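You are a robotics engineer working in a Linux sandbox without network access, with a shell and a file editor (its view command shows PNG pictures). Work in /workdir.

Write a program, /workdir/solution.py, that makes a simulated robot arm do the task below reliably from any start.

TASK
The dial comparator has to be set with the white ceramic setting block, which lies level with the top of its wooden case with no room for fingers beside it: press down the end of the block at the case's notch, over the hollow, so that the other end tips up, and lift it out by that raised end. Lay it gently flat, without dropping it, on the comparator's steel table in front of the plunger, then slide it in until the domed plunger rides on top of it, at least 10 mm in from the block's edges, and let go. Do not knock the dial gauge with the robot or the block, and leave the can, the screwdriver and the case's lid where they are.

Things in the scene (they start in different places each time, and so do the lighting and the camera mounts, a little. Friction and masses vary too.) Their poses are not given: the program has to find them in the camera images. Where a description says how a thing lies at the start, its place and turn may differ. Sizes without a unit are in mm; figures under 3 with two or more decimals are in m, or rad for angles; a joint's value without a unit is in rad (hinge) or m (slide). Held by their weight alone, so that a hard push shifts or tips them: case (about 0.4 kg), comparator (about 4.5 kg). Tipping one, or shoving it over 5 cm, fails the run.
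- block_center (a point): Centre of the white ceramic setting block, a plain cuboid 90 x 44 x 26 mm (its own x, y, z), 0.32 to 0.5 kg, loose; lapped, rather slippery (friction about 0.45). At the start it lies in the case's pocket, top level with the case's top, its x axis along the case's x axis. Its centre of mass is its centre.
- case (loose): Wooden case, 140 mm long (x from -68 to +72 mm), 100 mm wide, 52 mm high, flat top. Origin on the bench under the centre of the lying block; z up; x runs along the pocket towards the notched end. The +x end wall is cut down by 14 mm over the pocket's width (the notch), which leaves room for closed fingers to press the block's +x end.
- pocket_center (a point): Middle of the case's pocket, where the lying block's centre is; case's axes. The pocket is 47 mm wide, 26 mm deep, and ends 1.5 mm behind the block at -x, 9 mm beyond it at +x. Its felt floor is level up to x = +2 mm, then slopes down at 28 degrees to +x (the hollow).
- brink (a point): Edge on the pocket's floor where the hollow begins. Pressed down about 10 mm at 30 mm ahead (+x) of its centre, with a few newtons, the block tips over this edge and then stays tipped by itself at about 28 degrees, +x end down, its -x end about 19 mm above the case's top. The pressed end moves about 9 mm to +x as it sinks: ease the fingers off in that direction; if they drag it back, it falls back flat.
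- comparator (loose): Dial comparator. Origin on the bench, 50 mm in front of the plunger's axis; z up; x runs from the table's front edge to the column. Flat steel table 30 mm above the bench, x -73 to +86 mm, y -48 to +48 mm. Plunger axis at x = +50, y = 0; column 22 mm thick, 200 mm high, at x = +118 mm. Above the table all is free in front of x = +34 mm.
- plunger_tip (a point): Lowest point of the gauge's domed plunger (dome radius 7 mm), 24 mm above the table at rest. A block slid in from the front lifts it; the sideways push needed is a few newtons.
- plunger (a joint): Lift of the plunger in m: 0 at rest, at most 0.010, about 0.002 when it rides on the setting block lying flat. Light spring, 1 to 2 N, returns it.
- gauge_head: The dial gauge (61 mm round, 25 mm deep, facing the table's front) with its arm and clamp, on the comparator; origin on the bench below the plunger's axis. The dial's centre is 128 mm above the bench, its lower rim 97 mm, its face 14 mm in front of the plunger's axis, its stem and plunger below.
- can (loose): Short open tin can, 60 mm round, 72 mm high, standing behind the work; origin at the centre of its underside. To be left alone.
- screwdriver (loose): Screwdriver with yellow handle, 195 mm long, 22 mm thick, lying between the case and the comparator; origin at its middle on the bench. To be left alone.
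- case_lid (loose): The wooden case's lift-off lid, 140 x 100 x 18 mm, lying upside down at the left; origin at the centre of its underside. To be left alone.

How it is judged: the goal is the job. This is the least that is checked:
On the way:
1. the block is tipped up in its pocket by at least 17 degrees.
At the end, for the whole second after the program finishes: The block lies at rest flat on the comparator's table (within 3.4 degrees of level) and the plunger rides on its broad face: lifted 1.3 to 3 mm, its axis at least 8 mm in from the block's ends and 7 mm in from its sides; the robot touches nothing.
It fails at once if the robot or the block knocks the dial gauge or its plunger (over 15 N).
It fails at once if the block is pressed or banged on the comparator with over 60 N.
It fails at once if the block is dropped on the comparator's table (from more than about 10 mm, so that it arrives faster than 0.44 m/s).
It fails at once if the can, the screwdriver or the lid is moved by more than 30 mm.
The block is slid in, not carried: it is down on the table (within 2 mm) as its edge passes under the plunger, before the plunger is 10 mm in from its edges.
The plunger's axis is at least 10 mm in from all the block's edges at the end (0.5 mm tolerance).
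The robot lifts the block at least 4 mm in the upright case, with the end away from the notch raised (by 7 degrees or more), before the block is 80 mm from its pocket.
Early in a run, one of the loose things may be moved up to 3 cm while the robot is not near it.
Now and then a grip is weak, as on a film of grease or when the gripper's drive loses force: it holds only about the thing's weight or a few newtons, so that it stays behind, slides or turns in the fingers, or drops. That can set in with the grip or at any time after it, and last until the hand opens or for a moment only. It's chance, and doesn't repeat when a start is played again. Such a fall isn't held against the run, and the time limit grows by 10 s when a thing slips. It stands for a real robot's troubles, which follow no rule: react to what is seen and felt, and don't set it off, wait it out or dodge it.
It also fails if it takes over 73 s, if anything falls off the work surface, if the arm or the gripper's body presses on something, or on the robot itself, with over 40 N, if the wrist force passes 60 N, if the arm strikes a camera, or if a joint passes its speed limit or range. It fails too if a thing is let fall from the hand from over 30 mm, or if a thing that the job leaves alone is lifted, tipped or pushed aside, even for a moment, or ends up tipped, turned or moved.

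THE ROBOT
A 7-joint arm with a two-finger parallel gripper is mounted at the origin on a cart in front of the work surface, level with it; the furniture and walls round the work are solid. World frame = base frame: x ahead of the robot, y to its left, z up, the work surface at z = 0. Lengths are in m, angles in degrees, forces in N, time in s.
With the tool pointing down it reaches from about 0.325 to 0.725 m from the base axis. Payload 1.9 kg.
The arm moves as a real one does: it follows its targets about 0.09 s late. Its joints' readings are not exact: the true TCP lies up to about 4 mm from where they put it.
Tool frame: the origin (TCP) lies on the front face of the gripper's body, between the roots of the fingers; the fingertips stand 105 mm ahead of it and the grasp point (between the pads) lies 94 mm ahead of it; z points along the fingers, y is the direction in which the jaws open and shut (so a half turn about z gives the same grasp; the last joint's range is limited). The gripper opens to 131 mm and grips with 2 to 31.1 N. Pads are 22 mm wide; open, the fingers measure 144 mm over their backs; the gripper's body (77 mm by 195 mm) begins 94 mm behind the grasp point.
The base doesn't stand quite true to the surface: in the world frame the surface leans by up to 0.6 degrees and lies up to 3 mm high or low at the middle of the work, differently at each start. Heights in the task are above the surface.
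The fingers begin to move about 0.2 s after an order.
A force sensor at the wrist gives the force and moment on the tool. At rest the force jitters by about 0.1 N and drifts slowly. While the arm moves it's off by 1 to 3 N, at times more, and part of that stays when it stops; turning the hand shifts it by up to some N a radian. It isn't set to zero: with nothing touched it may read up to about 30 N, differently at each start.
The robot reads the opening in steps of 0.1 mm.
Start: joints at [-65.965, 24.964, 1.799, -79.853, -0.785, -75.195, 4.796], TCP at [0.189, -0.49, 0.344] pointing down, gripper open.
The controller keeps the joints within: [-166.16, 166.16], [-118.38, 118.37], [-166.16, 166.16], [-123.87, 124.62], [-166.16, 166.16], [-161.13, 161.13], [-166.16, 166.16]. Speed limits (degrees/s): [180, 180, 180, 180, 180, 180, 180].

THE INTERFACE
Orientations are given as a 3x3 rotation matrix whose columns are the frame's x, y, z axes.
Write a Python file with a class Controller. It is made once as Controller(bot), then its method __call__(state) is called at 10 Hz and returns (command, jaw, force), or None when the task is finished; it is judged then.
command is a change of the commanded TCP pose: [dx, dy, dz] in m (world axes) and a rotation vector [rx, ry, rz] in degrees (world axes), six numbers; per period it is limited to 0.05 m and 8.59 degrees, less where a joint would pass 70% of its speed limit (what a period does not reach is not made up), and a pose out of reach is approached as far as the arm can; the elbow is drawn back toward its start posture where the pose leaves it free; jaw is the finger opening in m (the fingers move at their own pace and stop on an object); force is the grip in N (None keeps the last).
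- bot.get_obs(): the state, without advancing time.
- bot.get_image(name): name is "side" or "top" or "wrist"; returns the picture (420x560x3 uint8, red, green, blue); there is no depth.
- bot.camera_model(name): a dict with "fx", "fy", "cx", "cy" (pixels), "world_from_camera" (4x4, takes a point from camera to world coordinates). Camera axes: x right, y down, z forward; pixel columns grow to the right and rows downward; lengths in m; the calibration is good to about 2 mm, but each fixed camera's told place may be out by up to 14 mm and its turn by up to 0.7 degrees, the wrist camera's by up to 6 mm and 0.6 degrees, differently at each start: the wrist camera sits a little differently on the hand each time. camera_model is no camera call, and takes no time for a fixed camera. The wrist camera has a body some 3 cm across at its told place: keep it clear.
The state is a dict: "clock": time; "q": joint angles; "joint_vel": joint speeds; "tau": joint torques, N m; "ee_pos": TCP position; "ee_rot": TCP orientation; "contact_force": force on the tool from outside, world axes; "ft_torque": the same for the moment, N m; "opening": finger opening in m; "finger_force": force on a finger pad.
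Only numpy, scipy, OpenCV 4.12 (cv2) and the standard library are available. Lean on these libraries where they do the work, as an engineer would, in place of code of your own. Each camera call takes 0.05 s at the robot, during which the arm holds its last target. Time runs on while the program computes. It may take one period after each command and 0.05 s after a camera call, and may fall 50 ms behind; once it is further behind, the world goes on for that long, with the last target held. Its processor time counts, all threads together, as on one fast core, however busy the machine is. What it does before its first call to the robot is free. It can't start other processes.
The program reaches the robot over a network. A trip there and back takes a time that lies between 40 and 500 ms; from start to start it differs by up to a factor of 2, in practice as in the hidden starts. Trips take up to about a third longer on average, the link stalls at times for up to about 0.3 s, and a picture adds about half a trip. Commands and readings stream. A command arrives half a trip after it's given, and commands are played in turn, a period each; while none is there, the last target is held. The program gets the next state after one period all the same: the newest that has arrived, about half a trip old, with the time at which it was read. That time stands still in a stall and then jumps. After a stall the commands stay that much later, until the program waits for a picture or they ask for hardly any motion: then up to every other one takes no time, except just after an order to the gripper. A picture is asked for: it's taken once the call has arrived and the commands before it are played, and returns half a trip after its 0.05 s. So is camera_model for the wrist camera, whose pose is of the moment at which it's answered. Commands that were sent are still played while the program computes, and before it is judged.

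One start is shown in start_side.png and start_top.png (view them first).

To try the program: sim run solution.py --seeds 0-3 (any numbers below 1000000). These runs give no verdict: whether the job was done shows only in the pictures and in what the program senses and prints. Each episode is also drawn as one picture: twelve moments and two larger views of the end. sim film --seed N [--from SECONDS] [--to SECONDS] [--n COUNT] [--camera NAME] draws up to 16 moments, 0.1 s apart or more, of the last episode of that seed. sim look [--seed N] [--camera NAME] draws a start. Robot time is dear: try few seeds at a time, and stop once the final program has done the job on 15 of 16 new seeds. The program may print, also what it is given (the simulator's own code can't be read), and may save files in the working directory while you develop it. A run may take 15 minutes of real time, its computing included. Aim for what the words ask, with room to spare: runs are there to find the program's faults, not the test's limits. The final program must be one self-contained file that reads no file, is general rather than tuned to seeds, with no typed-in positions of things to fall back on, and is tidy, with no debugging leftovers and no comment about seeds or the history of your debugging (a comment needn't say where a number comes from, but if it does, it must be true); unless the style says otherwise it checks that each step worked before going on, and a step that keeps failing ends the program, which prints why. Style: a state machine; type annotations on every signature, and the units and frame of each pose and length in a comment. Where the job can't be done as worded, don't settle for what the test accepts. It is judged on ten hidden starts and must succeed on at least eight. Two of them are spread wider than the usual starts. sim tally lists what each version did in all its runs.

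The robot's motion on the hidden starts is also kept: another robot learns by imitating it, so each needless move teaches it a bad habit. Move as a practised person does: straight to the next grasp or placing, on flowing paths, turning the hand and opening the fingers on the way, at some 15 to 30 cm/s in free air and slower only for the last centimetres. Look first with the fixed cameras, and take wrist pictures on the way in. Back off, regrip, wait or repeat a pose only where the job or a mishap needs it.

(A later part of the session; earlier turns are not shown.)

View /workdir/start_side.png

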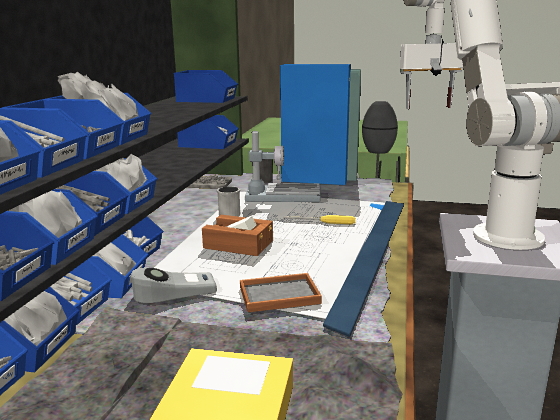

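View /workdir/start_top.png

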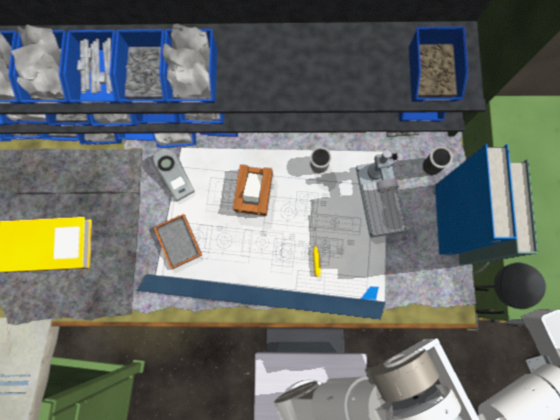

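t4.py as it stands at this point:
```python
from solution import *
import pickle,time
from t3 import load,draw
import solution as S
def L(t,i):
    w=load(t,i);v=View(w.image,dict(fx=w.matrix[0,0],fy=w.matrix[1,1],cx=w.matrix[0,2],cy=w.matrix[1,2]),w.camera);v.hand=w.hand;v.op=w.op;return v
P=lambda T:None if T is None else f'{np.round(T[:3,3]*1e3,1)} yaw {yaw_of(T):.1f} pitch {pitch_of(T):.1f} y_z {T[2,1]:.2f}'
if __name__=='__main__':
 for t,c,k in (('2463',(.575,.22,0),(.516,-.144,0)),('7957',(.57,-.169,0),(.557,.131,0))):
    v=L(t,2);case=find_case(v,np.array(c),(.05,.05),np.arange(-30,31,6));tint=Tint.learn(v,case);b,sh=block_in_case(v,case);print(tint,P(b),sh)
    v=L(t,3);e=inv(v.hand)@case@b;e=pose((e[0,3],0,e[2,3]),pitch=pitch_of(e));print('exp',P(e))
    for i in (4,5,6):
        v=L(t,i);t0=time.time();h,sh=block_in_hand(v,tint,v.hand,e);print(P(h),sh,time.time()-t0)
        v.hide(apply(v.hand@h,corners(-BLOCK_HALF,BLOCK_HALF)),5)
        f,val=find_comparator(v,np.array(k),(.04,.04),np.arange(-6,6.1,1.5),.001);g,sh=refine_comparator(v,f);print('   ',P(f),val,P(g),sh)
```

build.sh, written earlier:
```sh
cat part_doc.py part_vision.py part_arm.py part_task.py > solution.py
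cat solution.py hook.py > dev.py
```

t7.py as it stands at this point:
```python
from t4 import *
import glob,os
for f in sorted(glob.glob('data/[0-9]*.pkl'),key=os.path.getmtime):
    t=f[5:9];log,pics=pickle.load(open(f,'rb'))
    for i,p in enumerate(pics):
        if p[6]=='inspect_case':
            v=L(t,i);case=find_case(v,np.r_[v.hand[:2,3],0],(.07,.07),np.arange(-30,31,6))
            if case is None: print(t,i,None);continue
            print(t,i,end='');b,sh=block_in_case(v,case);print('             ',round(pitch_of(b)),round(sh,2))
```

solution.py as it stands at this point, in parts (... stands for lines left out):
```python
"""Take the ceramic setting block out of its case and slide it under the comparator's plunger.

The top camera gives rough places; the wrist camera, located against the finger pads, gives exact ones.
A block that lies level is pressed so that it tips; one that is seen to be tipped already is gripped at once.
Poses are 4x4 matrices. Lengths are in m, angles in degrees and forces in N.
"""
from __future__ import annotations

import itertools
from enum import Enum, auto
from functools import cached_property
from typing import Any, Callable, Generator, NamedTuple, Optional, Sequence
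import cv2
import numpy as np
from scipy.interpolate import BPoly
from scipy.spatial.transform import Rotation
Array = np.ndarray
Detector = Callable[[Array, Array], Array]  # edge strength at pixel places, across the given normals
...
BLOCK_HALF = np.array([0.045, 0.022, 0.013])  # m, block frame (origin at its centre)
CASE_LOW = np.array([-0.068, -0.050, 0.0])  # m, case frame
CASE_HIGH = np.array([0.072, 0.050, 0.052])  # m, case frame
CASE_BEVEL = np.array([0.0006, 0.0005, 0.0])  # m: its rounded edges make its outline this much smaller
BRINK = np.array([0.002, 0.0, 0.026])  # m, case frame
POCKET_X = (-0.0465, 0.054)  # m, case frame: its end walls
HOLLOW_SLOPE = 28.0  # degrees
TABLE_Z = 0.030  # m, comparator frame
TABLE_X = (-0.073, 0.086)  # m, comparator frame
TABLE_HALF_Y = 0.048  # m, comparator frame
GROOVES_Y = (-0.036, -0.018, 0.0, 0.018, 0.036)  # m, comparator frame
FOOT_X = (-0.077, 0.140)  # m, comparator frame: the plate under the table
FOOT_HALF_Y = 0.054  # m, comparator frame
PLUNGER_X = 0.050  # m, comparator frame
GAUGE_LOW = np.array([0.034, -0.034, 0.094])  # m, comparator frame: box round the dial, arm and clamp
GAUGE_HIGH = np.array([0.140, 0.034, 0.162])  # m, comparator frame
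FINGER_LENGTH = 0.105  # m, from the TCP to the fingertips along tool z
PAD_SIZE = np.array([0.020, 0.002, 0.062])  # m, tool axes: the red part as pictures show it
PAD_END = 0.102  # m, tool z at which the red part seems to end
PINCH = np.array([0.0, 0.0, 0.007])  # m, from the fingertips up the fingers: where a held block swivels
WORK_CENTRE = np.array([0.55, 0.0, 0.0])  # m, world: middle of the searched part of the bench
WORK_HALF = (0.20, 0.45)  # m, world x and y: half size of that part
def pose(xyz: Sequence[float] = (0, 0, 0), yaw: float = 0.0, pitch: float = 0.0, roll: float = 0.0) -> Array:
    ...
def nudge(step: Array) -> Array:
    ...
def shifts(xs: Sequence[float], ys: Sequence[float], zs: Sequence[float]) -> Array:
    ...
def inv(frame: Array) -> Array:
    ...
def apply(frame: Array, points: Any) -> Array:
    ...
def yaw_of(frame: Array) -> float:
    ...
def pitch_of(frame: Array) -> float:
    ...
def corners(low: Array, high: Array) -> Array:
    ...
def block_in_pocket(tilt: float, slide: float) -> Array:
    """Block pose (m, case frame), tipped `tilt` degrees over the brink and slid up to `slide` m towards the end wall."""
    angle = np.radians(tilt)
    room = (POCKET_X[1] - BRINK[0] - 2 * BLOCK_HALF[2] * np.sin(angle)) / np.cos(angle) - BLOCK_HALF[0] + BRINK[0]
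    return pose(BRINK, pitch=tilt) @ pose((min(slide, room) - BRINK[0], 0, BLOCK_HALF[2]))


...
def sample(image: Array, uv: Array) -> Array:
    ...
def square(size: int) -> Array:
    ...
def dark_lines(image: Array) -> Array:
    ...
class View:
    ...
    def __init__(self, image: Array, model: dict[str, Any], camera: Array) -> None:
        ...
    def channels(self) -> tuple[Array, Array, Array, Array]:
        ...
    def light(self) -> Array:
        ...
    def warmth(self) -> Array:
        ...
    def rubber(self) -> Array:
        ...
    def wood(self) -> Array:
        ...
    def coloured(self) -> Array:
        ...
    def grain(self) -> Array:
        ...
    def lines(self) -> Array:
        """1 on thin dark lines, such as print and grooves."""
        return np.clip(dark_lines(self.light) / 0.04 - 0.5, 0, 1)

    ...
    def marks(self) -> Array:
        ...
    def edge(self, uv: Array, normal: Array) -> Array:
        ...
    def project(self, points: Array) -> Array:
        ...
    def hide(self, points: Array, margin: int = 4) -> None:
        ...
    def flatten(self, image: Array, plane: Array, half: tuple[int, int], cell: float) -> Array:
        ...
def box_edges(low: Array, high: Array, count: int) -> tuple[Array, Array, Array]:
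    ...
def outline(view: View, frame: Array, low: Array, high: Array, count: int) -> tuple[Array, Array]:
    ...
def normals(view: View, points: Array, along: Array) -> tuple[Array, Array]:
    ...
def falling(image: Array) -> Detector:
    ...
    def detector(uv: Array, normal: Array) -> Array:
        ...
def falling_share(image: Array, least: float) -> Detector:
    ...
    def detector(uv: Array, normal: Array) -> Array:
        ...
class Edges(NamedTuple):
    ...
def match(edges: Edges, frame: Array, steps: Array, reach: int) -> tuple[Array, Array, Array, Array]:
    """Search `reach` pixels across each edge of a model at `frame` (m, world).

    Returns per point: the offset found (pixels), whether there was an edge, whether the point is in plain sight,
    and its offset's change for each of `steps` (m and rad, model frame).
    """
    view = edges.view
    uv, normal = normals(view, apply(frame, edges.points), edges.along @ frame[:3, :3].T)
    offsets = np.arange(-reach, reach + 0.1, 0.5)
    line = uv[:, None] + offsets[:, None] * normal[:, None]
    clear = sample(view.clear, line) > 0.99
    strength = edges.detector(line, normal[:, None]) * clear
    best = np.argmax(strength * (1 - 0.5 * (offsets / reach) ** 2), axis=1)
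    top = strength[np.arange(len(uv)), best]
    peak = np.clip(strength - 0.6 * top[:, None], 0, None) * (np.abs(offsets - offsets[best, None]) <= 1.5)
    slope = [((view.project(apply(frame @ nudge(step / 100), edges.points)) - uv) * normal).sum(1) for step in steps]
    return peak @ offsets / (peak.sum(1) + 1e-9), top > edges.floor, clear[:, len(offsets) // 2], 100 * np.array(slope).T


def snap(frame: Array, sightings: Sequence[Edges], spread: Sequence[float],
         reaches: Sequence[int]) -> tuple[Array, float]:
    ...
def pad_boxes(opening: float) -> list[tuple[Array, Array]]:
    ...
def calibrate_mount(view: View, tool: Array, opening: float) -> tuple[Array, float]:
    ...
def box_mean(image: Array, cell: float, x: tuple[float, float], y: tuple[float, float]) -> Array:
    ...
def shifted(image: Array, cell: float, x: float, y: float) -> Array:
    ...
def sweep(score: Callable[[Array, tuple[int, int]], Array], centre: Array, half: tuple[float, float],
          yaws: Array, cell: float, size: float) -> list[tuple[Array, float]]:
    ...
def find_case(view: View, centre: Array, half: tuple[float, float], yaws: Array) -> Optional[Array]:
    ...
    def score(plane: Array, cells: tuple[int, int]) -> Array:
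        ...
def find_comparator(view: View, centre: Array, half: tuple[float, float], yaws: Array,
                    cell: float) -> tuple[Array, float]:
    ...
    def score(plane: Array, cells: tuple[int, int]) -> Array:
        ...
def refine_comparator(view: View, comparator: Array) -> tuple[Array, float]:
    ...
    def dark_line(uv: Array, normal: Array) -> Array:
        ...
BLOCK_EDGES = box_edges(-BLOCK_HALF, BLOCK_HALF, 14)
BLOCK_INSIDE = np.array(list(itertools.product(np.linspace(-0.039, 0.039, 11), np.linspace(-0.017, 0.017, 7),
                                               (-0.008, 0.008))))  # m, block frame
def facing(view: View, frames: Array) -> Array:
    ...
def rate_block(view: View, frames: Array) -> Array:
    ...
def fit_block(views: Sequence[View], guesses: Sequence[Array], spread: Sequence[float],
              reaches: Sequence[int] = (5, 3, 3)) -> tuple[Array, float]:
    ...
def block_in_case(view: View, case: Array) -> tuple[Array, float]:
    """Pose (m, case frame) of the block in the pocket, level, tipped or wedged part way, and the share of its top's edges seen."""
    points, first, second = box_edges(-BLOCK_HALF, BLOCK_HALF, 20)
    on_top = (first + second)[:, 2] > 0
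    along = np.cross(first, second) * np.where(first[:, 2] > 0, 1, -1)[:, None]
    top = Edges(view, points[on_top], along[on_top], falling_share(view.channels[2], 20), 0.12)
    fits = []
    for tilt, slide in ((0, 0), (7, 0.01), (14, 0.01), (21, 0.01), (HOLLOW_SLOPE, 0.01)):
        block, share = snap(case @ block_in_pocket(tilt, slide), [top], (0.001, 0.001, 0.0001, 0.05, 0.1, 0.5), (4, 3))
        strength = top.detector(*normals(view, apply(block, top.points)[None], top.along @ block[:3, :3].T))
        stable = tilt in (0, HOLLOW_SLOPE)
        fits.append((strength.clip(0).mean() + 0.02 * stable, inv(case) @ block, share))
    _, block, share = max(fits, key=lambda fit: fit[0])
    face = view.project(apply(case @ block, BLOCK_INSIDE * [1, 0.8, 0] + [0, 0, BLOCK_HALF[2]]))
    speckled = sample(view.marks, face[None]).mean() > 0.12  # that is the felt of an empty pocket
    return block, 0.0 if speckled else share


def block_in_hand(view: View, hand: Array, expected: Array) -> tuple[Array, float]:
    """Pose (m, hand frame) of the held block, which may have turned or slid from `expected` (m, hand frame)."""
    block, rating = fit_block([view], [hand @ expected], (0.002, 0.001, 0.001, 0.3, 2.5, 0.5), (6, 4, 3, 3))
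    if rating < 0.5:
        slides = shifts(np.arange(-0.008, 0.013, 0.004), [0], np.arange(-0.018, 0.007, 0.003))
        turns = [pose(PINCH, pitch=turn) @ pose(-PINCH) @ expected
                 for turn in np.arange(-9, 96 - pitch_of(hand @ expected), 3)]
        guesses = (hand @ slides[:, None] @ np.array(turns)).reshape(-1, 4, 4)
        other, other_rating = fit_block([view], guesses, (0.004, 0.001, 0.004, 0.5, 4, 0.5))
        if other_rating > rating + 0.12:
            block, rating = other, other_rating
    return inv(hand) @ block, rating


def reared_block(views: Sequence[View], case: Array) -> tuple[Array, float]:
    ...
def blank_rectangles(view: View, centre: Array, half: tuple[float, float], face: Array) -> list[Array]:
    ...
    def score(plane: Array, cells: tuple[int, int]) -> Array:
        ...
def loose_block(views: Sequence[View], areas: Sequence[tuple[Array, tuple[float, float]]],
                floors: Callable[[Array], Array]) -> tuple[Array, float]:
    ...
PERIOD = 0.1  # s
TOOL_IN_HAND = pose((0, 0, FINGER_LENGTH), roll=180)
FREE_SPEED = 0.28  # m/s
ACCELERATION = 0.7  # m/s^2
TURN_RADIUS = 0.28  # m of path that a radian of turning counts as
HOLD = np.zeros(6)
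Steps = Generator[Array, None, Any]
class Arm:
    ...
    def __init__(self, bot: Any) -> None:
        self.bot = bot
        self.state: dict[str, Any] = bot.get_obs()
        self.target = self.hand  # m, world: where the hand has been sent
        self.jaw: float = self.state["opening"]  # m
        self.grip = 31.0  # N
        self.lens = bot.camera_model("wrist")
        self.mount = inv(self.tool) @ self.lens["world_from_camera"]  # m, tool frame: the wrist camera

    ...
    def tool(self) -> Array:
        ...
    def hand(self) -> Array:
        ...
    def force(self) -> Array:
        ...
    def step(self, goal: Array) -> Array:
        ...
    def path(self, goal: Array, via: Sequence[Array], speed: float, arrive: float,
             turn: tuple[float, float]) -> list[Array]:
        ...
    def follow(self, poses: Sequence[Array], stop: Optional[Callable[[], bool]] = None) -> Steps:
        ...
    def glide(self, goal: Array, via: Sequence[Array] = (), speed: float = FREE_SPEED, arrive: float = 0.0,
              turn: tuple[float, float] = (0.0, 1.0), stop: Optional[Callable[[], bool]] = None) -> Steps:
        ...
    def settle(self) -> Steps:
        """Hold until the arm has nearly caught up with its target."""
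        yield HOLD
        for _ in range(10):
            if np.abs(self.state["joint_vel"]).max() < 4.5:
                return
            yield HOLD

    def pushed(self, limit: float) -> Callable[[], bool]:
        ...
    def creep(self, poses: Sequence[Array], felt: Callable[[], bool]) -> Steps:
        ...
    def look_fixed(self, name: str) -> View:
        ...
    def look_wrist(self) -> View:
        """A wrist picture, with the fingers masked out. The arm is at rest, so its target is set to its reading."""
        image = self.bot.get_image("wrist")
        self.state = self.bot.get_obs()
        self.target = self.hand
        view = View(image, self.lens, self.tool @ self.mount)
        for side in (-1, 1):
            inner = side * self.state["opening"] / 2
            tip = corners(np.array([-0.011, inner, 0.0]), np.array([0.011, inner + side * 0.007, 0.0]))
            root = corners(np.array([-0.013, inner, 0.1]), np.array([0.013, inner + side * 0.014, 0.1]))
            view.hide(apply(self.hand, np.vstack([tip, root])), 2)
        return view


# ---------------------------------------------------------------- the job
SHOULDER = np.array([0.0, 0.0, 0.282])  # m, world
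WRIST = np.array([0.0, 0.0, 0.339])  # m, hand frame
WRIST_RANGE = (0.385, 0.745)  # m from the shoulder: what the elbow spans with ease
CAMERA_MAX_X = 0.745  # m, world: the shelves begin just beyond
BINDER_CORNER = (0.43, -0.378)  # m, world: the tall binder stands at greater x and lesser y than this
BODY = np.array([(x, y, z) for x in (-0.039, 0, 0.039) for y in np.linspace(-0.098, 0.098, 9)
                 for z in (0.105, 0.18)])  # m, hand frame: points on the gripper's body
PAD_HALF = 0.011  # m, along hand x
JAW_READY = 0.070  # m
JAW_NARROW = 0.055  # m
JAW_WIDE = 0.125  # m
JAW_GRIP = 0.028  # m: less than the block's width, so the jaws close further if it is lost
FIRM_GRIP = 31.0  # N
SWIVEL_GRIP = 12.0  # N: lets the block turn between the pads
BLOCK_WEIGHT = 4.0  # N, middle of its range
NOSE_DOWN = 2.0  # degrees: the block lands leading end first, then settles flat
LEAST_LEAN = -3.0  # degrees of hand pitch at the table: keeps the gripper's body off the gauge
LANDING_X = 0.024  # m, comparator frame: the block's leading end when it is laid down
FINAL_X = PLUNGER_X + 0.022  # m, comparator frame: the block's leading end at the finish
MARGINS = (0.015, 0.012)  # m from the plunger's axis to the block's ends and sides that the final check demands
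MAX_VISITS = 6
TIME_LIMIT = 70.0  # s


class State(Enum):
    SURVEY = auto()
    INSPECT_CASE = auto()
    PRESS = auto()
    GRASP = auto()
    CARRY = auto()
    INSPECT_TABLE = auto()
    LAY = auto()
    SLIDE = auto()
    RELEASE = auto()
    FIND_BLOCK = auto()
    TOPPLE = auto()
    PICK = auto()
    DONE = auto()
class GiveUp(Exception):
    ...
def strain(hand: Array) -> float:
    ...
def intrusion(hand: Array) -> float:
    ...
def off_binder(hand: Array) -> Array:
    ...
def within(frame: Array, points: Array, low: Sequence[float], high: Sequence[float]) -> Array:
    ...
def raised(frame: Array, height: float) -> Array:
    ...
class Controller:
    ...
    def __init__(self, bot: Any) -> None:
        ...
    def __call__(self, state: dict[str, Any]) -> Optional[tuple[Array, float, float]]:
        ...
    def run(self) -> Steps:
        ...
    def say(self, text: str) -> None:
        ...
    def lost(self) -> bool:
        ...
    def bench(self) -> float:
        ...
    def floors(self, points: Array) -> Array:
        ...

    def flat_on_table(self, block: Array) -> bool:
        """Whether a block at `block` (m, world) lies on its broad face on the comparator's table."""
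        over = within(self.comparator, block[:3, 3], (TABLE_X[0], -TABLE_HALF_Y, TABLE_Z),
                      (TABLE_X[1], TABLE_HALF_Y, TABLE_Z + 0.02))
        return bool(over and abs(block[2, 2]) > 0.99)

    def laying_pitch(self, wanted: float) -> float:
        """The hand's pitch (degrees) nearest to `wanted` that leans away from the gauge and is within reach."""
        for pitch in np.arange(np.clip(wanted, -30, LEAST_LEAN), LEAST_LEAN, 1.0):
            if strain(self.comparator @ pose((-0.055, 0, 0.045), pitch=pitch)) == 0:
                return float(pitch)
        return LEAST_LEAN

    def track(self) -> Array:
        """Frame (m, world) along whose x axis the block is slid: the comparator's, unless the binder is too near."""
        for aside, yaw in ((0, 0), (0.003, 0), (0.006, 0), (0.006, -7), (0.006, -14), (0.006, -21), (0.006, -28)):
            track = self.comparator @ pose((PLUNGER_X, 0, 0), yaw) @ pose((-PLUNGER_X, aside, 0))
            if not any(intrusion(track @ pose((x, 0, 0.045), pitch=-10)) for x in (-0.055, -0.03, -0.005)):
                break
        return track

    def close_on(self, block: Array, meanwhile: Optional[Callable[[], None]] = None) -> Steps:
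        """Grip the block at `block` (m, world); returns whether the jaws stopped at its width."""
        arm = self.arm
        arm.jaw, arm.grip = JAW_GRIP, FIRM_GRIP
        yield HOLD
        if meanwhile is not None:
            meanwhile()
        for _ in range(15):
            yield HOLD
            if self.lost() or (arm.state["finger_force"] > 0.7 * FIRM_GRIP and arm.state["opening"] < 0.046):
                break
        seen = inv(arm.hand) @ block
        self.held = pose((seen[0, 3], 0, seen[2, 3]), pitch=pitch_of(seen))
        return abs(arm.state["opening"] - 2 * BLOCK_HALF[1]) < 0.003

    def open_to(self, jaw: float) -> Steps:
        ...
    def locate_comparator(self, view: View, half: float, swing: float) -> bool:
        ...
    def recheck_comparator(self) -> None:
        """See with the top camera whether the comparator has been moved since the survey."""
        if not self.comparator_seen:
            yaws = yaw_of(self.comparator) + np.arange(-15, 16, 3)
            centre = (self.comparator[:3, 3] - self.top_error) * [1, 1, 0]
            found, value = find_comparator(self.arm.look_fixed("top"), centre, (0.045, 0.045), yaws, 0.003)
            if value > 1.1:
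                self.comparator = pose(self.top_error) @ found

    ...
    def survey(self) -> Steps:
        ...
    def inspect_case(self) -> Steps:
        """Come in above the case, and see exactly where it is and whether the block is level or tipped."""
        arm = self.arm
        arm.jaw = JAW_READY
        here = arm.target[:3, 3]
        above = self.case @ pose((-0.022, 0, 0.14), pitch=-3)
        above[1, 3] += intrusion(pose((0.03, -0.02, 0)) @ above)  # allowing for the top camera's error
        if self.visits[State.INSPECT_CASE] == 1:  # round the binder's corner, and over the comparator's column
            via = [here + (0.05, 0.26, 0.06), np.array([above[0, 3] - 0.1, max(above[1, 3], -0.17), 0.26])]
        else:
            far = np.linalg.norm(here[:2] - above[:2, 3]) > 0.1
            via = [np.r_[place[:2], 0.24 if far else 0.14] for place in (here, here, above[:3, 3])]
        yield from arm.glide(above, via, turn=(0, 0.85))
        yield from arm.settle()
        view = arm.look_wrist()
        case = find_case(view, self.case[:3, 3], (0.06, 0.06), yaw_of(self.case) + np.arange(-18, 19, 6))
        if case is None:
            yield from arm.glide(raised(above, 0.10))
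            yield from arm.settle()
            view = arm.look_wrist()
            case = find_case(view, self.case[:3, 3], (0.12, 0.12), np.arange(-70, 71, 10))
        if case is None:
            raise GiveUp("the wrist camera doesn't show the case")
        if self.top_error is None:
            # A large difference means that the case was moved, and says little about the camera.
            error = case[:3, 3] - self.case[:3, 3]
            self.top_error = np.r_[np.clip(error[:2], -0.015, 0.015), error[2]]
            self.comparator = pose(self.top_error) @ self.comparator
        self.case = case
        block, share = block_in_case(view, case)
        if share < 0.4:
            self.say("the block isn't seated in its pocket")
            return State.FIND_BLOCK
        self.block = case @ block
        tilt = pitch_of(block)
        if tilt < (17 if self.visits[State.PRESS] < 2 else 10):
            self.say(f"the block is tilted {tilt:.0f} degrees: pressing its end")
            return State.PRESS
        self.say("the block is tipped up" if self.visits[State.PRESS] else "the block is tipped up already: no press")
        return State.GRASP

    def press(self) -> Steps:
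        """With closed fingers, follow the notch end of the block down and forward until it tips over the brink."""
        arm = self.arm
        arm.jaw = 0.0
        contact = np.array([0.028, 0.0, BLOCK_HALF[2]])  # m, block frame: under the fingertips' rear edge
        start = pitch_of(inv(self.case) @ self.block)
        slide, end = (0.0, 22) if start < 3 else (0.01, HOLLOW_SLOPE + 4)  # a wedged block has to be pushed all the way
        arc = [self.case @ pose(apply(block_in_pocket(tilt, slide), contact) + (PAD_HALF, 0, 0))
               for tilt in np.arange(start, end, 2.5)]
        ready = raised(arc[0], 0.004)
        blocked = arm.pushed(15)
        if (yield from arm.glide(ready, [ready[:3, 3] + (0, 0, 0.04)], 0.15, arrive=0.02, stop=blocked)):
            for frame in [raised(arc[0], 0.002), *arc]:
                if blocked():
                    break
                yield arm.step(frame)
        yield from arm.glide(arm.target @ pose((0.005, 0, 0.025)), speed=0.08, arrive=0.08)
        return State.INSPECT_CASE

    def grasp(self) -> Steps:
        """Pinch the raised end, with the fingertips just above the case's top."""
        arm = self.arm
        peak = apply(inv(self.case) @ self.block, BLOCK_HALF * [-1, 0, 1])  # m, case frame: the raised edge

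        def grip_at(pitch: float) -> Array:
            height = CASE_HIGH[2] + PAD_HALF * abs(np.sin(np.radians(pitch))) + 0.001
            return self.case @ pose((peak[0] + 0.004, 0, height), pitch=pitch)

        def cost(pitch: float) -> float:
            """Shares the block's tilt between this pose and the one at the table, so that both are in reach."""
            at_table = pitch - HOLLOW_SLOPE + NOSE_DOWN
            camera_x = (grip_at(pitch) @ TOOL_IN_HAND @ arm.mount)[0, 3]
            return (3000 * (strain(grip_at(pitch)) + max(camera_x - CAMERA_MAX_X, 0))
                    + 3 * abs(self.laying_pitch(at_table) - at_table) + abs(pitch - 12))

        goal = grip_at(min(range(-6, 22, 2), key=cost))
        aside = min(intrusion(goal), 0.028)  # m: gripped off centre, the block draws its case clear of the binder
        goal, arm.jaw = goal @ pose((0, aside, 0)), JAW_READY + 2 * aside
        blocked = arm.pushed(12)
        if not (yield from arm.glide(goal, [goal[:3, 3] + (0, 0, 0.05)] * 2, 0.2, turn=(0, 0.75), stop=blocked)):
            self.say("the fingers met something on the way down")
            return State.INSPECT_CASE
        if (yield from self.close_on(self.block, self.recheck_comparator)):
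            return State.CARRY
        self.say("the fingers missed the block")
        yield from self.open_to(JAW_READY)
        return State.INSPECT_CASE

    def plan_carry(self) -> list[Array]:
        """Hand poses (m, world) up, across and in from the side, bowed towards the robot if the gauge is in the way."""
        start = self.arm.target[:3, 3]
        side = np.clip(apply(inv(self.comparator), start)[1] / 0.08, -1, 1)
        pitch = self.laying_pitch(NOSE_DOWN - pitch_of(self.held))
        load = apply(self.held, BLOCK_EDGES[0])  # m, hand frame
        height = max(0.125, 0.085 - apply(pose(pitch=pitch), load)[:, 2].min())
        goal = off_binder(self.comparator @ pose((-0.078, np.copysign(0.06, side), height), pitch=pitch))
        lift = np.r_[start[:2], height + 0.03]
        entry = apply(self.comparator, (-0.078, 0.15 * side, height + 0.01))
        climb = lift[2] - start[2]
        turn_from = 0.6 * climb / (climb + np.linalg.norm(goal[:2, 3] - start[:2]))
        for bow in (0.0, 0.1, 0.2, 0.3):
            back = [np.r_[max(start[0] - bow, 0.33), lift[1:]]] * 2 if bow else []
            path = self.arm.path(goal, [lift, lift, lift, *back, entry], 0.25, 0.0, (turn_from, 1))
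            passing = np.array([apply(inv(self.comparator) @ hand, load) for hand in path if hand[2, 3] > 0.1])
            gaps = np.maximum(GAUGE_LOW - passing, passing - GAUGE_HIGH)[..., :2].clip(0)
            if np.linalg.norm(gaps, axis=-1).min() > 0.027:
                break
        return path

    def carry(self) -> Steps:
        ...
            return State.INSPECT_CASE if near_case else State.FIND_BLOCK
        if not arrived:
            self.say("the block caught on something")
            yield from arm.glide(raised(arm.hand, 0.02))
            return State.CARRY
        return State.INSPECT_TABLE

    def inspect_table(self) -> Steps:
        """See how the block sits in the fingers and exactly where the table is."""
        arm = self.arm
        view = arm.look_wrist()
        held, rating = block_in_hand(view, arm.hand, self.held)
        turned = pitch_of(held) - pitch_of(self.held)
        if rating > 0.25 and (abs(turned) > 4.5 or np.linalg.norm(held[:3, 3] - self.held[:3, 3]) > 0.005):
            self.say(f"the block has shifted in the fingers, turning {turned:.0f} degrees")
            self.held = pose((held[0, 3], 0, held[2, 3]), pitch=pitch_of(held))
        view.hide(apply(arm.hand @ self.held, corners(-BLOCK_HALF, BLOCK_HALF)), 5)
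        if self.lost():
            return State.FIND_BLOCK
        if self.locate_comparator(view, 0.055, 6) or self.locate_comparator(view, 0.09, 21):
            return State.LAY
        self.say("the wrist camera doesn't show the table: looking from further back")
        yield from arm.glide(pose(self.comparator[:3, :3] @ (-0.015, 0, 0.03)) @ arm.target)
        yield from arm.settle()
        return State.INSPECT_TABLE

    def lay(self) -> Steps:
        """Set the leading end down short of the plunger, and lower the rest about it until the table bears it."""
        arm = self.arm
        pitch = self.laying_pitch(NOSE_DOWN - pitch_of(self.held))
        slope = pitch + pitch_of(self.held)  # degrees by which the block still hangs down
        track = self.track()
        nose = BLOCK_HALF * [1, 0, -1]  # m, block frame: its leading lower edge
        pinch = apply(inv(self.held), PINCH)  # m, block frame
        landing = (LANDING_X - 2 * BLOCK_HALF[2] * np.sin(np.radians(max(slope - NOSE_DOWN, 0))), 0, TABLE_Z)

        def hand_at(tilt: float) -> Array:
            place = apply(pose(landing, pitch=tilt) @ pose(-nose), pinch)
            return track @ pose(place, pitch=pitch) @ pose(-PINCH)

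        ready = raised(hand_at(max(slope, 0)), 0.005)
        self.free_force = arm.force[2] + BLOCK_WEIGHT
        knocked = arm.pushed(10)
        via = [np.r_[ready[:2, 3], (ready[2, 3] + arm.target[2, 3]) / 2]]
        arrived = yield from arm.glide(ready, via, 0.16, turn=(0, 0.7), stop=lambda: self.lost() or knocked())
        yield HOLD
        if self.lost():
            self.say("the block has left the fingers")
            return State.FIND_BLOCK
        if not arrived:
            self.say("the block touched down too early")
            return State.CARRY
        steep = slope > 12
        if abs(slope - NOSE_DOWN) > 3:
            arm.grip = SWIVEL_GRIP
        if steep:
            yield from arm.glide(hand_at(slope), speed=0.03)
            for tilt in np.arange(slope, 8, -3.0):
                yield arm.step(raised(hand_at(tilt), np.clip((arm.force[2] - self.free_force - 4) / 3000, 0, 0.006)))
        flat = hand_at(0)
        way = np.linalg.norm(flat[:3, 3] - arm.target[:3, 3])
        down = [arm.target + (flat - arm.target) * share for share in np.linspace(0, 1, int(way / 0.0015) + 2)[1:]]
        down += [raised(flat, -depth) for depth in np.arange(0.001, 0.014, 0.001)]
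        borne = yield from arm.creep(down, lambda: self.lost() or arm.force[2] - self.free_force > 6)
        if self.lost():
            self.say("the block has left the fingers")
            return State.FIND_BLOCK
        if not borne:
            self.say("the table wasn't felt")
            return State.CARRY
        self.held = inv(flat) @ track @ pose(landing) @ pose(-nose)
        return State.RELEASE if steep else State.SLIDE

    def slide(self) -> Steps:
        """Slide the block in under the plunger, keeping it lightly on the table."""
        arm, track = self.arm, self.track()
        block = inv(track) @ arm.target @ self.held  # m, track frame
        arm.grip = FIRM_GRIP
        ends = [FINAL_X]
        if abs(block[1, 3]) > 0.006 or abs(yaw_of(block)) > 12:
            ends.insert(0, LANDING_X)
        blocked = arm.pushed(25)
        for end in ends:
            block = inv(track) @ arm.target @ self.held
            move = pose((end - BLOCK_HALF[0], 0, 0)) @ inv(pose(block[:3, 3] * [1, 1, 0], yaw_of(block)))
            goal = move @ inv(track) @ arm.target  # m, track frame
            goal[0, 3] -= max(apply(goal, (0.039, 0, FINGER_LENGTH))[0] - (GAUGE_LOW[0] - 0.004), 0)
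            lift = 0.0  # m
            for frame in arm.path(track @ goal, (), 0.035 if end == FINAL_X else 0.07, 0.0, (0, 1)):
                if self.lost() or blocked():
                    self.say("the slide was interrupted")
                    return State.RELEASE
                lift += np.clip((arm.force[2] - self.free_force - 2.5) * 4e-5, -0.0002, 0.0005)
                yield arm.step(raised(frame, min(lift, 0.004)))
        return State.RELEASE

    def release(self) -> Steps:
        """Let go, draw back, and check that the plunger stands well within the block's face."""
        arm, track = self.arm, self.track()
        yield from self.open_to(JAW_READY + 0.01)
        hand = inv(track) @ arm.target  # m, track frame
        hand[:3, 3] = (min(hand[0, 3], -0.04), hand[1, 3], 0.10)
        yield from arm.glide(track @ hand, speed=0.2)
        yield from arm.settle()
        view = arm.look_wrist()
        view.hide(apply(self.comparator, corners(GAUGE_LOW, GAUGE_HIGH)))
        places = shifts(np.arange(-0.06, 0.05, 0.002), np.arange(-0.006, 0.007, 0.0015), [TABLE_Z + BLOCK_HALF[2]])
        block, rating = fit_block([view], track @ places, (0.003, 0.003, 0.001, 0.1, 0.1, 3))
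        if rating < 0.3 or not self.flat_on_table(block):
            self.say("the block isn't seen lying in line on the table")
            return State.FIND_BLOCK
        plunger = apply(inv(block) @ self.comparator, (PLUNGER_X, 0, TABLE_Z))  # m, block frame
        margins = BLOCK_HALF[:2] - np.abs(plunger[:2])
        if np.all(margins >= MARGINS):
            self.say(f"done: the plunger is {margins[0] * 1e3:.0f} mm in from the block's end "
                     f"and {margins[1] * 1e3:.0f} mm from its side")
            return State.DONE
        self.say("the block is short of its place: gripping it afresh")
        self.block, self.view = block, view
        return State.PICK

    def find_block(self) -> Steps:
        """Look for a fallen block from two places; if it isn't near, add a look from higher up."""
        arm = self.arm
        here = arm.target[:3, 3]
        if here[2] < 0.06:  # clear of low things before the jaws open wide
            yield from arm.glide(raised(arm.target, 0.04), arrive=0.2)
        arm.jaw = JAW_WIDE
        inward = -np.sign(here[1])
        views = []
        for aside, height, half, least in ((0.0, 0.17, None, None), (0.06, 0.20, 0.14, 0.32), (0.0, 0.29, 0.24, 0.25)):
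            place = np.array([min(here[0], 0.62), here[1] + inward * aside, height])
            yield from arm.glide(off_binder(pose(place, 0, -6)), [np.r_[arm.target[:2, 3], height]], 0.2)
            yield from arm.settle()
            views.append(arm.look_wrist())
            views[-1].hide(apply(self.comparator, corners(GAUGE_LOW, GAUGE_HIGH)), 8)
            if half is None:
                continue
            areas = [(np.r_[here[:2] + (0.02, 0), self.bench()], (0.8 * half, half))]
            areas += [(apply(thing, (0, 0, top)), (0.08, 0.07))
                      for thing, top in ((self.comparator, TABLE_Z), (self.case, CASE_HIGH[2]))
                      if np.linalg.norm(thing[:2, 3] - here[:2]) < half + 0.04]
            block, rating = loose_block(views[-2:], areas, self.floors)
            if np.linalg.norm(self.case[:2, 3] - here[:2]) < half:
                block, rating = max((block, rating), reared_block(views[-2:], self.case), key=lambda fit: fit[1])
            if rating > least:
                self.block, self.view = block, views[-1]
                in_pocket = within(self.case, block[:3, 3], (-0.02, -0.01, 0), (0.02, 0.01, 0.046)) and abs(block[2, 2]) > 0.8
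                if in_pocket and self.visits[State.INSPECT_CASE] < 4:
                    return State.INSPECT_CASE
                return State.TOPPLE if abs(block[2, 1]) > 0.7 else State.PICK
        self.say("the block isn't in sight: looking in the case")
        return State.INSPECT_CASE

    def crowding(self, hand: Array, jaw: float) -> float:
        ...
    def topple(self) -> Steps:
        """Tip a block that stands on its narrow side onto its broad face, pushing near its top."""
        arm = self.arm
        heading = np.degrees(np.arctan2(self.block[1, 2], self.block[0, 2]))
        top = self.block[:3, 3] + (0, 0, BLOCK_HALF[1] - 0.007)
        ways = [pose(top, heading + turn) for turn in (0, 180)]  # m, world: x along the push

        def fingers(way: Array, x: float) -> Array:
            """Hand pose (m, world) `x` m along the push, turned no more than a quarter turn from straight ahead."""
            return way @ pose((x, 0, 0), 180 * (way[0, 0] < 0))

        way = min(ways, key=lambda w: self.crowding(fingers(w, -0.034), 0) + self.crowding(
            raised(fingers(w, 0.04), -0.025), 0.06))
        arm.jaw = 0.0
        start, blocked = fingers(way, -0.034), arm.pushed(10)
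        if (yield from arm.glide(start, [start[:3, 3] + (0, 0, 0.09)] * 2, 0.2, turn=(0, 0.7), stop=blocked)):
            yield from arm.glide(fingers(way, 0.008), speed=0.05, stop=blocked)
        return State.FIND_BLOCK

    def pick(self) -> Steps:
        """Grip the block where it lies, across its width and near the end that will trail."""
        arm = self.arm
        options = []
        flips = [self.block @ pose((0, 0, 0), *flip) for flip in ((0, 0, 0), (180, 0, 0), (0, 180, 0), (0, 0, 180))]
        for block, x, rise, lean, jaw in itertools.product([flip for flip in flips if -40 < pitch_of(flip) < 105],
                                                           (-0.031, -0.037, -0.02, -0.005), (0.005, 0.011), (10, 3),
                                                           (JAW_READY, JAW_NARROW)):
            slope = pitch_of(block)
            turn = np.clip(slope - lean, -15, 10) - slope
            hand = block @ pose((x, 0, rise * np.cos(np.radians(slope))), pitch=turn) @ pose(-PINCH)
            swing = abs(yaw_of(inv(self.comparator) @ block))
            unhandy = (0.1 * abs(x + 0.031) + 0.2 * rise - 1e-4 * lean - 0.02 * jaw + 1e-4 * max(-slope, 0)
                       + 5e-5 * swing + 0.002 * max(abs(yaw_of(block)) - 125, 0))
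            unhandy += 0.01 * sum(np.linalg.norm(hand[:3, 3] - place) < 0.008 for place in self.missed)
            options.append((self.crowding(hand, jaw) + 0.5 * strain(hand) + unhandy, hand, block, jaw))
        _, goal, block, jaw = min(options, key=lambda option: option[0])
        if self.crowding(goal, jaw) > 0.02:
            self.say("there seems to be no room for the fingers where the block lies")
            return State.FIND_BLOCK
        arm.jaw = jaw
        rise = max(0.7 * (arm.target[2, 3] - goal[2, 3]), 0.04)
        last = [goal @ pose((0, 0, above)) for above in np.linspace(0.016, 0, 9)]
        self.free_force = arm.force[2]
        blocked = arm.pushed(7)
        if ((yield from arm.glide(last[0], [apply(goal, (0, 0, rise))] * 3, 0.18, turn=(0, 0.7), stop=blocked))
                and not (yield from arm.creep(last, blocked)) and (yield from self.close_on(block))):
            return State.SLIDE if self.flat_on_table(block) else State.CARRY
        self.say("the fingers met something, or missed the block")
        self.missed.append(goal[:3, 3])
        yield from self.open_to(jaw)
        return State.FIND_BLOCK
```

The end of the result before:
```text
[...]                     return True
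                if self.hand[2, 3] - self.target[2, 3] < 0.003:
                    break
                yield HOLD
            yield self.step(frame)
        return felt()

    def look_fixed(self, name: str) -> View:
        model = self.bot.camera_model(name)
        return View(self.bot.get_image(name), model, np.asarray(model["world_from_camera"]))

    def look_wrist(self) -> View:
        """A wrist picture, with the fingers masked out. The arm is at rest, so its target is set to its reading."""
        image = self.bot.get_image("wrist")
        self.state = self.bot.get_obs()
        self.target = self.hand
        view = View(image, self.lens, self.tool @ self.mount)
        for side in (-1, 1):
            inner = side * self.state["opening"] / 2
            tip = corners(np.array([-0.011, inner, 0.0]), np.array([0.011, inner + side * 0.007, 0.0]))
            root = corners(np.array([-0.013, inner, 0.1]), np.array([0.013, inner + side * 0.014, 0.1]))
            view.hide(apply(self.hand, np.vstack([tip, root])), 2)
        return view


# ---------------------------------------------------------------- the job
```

```bash
cd /workdir; python3 - <<'E'
s=open('part_vision.py').read()
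s=s.replace("tipped `tilt` degrees over the brink and slid up to `slide` m towards the end wall.","tipped `tilt` degrees over the brink and slid up to `slide` m towards the notch.")
s=s.replace("    return peak @ offsets / (peak.sum(1) + 1e-9), top > edges.floor, clear[:, len(offsets) // 2], 100 * np.array(slope).T","    offset = peak @ offsets / (peak.sum(1) + 1e-9)\n    return offset, top > edges.floor, clear[:, len(offsets) // 2], 100 * np.array(slope).T")
s=s.replace('''"""Pose (m, case frame) of the block in the pocket, level, tipped or wedged part way, and the share of its top's edges seen."""''','''"""Pose (m, case frame) of the block in the pocket (level, wedged or tipped), and the share of its edges seen."""''')
s=s.replace("        return np.clip(dark_lines(self.light) / 0.04 - 0.5, 0, 1)","        noise = np.percentile(dark_lines(self.channels[3])[::4, ::4], 30) / self.channels[3]\n        return np.clip((dark_lines(self.light) - np.maximum(5 * noise, 0.02)) / 0.04, 0, 1)")
open('part_vision.py','w').write(s)
s=open('part_task.py').read()
s=s.replace("        if share < 0.4:\n","        if share < 0.4 and self.visits[State.GRASP]:\n")
s=s.replace("TIME_LIMIT = 70.0  # s","TIME_LIMIT = 80.0  # s, including the extra time that a slip brings")
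a=s.index("        plunger = apply(inv(block)");b=s.index("        self.say(\"the block is short")
s=s[:a]+"        if self.in_place(block):\n            return State.DONE\n"+s[b:]
s=s.replace("    def laying_pitch(",'''    def in_place(self, block: Array) -> bool:
        """Whether a block at `block` (m, world) lies flat with the plunger well within its face; says so if it does."""
        plunger = apply(inv(block) @ self.comparator, (PLUNGER_X, 0, TABLE_Z))  # m, block frame
        margins = BLOCK_HALF[:2] - np.abs(plunger[:2])  # m
        if not self.flat_on_table(block) or np.any(margins < MARGINS):
            return False
        self.say(f"done: the plunger is {margins[0] * 1e3:.0f} mm in from the block's end "
                 f"and {margins[1] * 1e3:.0f} mm from its side")
        return True

    def laying_pitch(''')
s=s.replace('''                in_pocket = within(self.case, block[:3, 3], (-0.02, -0.01, 0), (0.02, 0.01, 0.046)) and abs(block[2, 2]) > 0.8
                if in_pocket and self''','''                if self.in_place(block):
                    return State.DONE
                in_pocket = within(self.case, block[:3, 3], (-0.02, -0.01, 0), (0.02, 0.01, 0.046))
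                if in_pocket and abs(block[2, 2]) > 0.8 and self''')
# units and frames of local poses and lengths
for old,c in [("        here = arm.target[:3, 3]\n","m, world"),("        above = self.case @ pose((-0.022, 0, 0.14), pitch=-3)\n","m, world"),("            error = case[:3, 3] - self.case[:3, 3]\n","m, world"),
 ("        ready = raised(arc[0], 0.004)\n","m, world"),("        goal = grip_at(min(range(-6, 22, 2), key=cost))\n","m, world"),("        start = self.arm.target[:3, 3]\n","m, world"),
 ("        lift = np.r_[start[:2], height + 0.03]\n","m, world"),("        entry = apply(self.comparator, (-0.078, 0.15 * side, height + 0.01))\n","m, world"),("        climb = lift[2] - start[2]\n","m"),
 ("        height = max(0.125, 0.085 - apply(pose(pitch=pitch), load)[:, 2].min())\n","m, fingertips above the bench"),("        ready = raised(hand_at(max(slope, 0)), 0.005)\n","m, world"),("        flat = hand_at(0)\n","m, world"),
 ("        ends = [FINAL_X]\n","m, track frame: where the block's leading end goes"),("        top = self.block[:3, 3] + (0, 0, BLOCK_HALF[1] - 0.007)\n","m, world"),("        rise = max(0.7 * (arm.target[2, 3] - goal[2, 3]), 0.04)\n","m, hand z"),
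 ("        last = [goal @ pose((0, 0, above)) for above in np.linspace(0.016, 0, 9)]\n","m, world"),("        seen = inv(arm.hand) @ block\n","m, hand frame"),("            centre = (self.comparator[:3, 3] - self.top_error) * [1, 1, 0]\n","m, world"),
 ("            place = np.array([min(here[0], 0.62), here[1] + inward * aside, height])\n","m, world"),("        start = pitch_of(inv(self.case) @ self.block)\n","degrees"),("        options = []\n","cost, hand and block poses (m, world), jaw opening (m)")]:
    assert old in s,old
    s=s.replace(old,old[:-1]+"  # "+c+"\n")
s=s.replace("        landing = (LANDING_X","        # m, track frame: where that edge comes down\n        landing = (LANDING_X")
s=s.replace("        def hand_at(tilt: float) -> Array:\n",'        def hand_at(tilt: float) -> Array:\n            """Hand pose (m, world) with the block resting on that edge at `tilt` degrees."""\n')
s=s.replace("        def grip_at(pitch: float) -> Array:\n",'        def grip_at(pitch: float) -> Array:\n            """Hand pose (m, world) for the grip at `pitch` degrees."""\n')
s=s.replace("        for aside, height, half, least in (","        # Each look: m aside, m high, half size (m) of the area then searched, and the least rating accepted.\n        for aside, height, half, least in (")
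s=s.replace("        for block, x, rise, lean, jaw in","        # The pinch is at (x, rise) m in the block frame, and the hand leans back by `lean` degrees.\n        for block, x, rise, lean, jaw in")
s=s.replace("        for aside, yaw in ((0, 0)","        # Each choice: m to the left, and degrees of turn about the plunger.\n        for aside, yaw in ((0, 0)")
open('part_task.py','w').write(s)
s=open('part_arm.py').read()
s=s.replace("        self.grip = 31.0  # N","        self.grip = FIRM_GRIP  # N").replace("HOLD = np","FIRM_GRIP = 31.0  # N\nHOLD = np").replace("max() < 4.5:","max() < 4.5:  # degrees/s")
s=s.replace("inner = side * self.state[\"opening\"] / 2\n","inner = side * self.state[\"opening\"] / 2  # m, hand frame, as are the finger's corners\n")
open('part_arm.py','w').write(s)
s=open('part_task.py').read().replace("FIRM_GRIP = 31.0  # N\n","");open('part_task.py','w').write(s)
s=open('part_doc.py').read().replace("Poses are 4x4 matrices. Lengths are in m, angles in degrees and forces in N.","Poses are 4x4 matrices. Lengths are in m, angles in degrees and forces in N; in `frame @ pose(place)` and\n`apply(frame, place)` the place is given in that frame.");open('part_doc.py','w').write(s)
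E
sh build.sh; awk 'length>120{print FNR": "length}' solution.py; cat > t12.py <<'E'
from t4 import *
import glob,os
rng=np.random.default_rng(0)
for f in sorted(glob.glob('data/[0-9]*.pkl'),key=os.path.getmtime)[6:]:
    t=f[5:9];log,pics=pickle.load(open(f,'rb'));ph=[p[6] for p in pics]
    if ph[-1]!='release': continue
    row=[]
    for gain,sig in ((1,0),(.6,2.5)):
        def N(i):
            v=L(t,i);v.image=np.clip(v.image*gain+rng.normal(0,sig,v.image.shape),0,255).astype(np.uint8);return v
        v=N(2);case=find_case(v,np.r_[v.hand[:2,3],0],(.07,.07),np.arange(-30,31,6));b,sh=block_in_case(v,case)
        k=log[-1]['comp'];v=N(len(ph)-1-ph[::-1].index('inspect_table'));e=[l for l in log if l['ph']=='lay'][0]['held'];h,r=block_in_hand(v,v.hand,e)
        v.hide(apply(v.hand@h,corners(-BLOCK_HALF,BLOCK_HALF)),5);g,val=find_comparator(v,k[:3,3]+(.02,.02,0),(.055,.055),yaw_of(k)+np.arange(-6,6.1,1.5),.001);g,s2=refine_comparator(v,g)
        v=N(-1);v.hide(apply(k,corners(GAUGE_LOW,GAUGE_HIGH)));bb,rr=fit_block([v],k@shifts(np.arange(-.06,.05,.002),np.arange(-.006,.007,.0015),[.043]),(.003,.003,.001,.1,.1,3))
        row.append(f'tilt {pitch_of(b):.0f} {sh:.2f} hand {pitch_of(h)-pitch_of(e):5.1f} {r:.2f} comp {np.linalg.norm(g[:3,3]-k[:3,3])*1e3:4.1f} {val:.1f} {s2:.2f} end {(inv(k)@bb)[0,3]*1e3:.0f} {rr:.2f}')
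    print(t,' | '.join(row))
E
python3 t12.py
```

```text
0230 tilt 28 0.85 hand  -0.0 0.52 comp  0.3 1.7 0.98 end 25 0.59 | tilt 28 0.90 hand   1.7 0.24 comp  0.4 1.7 0.98 end 25 0.27
6049 tilt 28 1.00 hand  -8.5 0.46 comp  0.0 2.3 1.00 end 22 0.58 | tilt 28 1.00 hand   0.1 0.10 comp  0.0 2.3 1.00 end 18 0.20
4531 tilt 28 1.00 hand  -1.4 0.59 comp  0.0 1.7 0.96 end 28 0.61 | tilt 28 1.00 hand  -1.0 0.29 comp  0.2 1.7 0.96 end 28 0.34
9177 tilt 28 1.00 hand   0.6 0.66 comp  0.0 2.4 1.00 end 27 0.67 | tilt 28 0.93 hand   0.8 0.37 comp  0.0 2.4 1.00 end 27 0.41
0810 tilt 28 1.00 hand  -0.2 0.67 comp  0.2 2.4 1.00 end 27 0.70 | tilt 28 1.00 hand  -0.3 0.39 comp  0.1 2.4 1.00 end 27 0.50
2622 tilt 28 1.00 hand   2.5 0.61 comp  0.1 1.8 1.00 end 28 0.57 | tilt 28 1.00 hand   2.9 0.43 comp  0.0 1.8 1.00 end 28 0.39
6133 tilt 28 0.85 hand  -0.2 0.67 comp  0.1 1.7 1.00 end 18 0.65 | tilt 28 0.88 hand   0.2 0.45 comp  0.0 1.7 1.00 end 19 0.34
3105 tilt 28 1.00 hand   0.1 0.60 comp  0.4 2.6 1.00 end 27 0.58 | tilt 28 1.00 hand   0.2 0.31 comp  0.4 2.6 1.00 end 16 0.17
2132 tilt 28 1.00 hand  -0.9 0.56 comp  0.0 1.7 1.00 end 25 0.49 | tilt 28 1.00 hand  -0.5 0.20 comp  0.0 1.7 1.00 end 26 0.24
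0556 tilt 28 0.87 hand   0.3 0.64 comp  0.2 2.2 0.97 end 27 0.58 | tilt 28 0.87 hand   0.2 0.35 comp  0.1 2.2 0.97 end 28 0.32
7532 tilt 28 1.00 hand   1.0 0.60 comp  0.1 2.3 1.00 end -1 0.01 | tilt 28 1.00 hand   1.3 0.29 comp  0.0 2.3 1.00 end 44 -0.02
0415 tilt 28 1.00 hand   0.0 0.55 comp  0.0 1.7 1.00 end 27 0.54 | tilt 28 1.00 hand  -0.0 0.22 comp  0.0 1.7 1.00 end 28 0.22
4997 tilt 28 0.90 hand   2.7 0.59 comp  0.3 1.8 0.97 end 28 0.60 | tilt 28 0.90 hand  -1.2 0.27 comp  0.4 1.8 0.97 end 32 0.34
6239 tilt 28 1.00 hand   0.7 0.68 comp  0.1 2.4 1.00 end 27 0.71 | tilt 28 1.00 hand   1.3 0.43 comp  0.2 2.4 1.00 end 28 0.57
```

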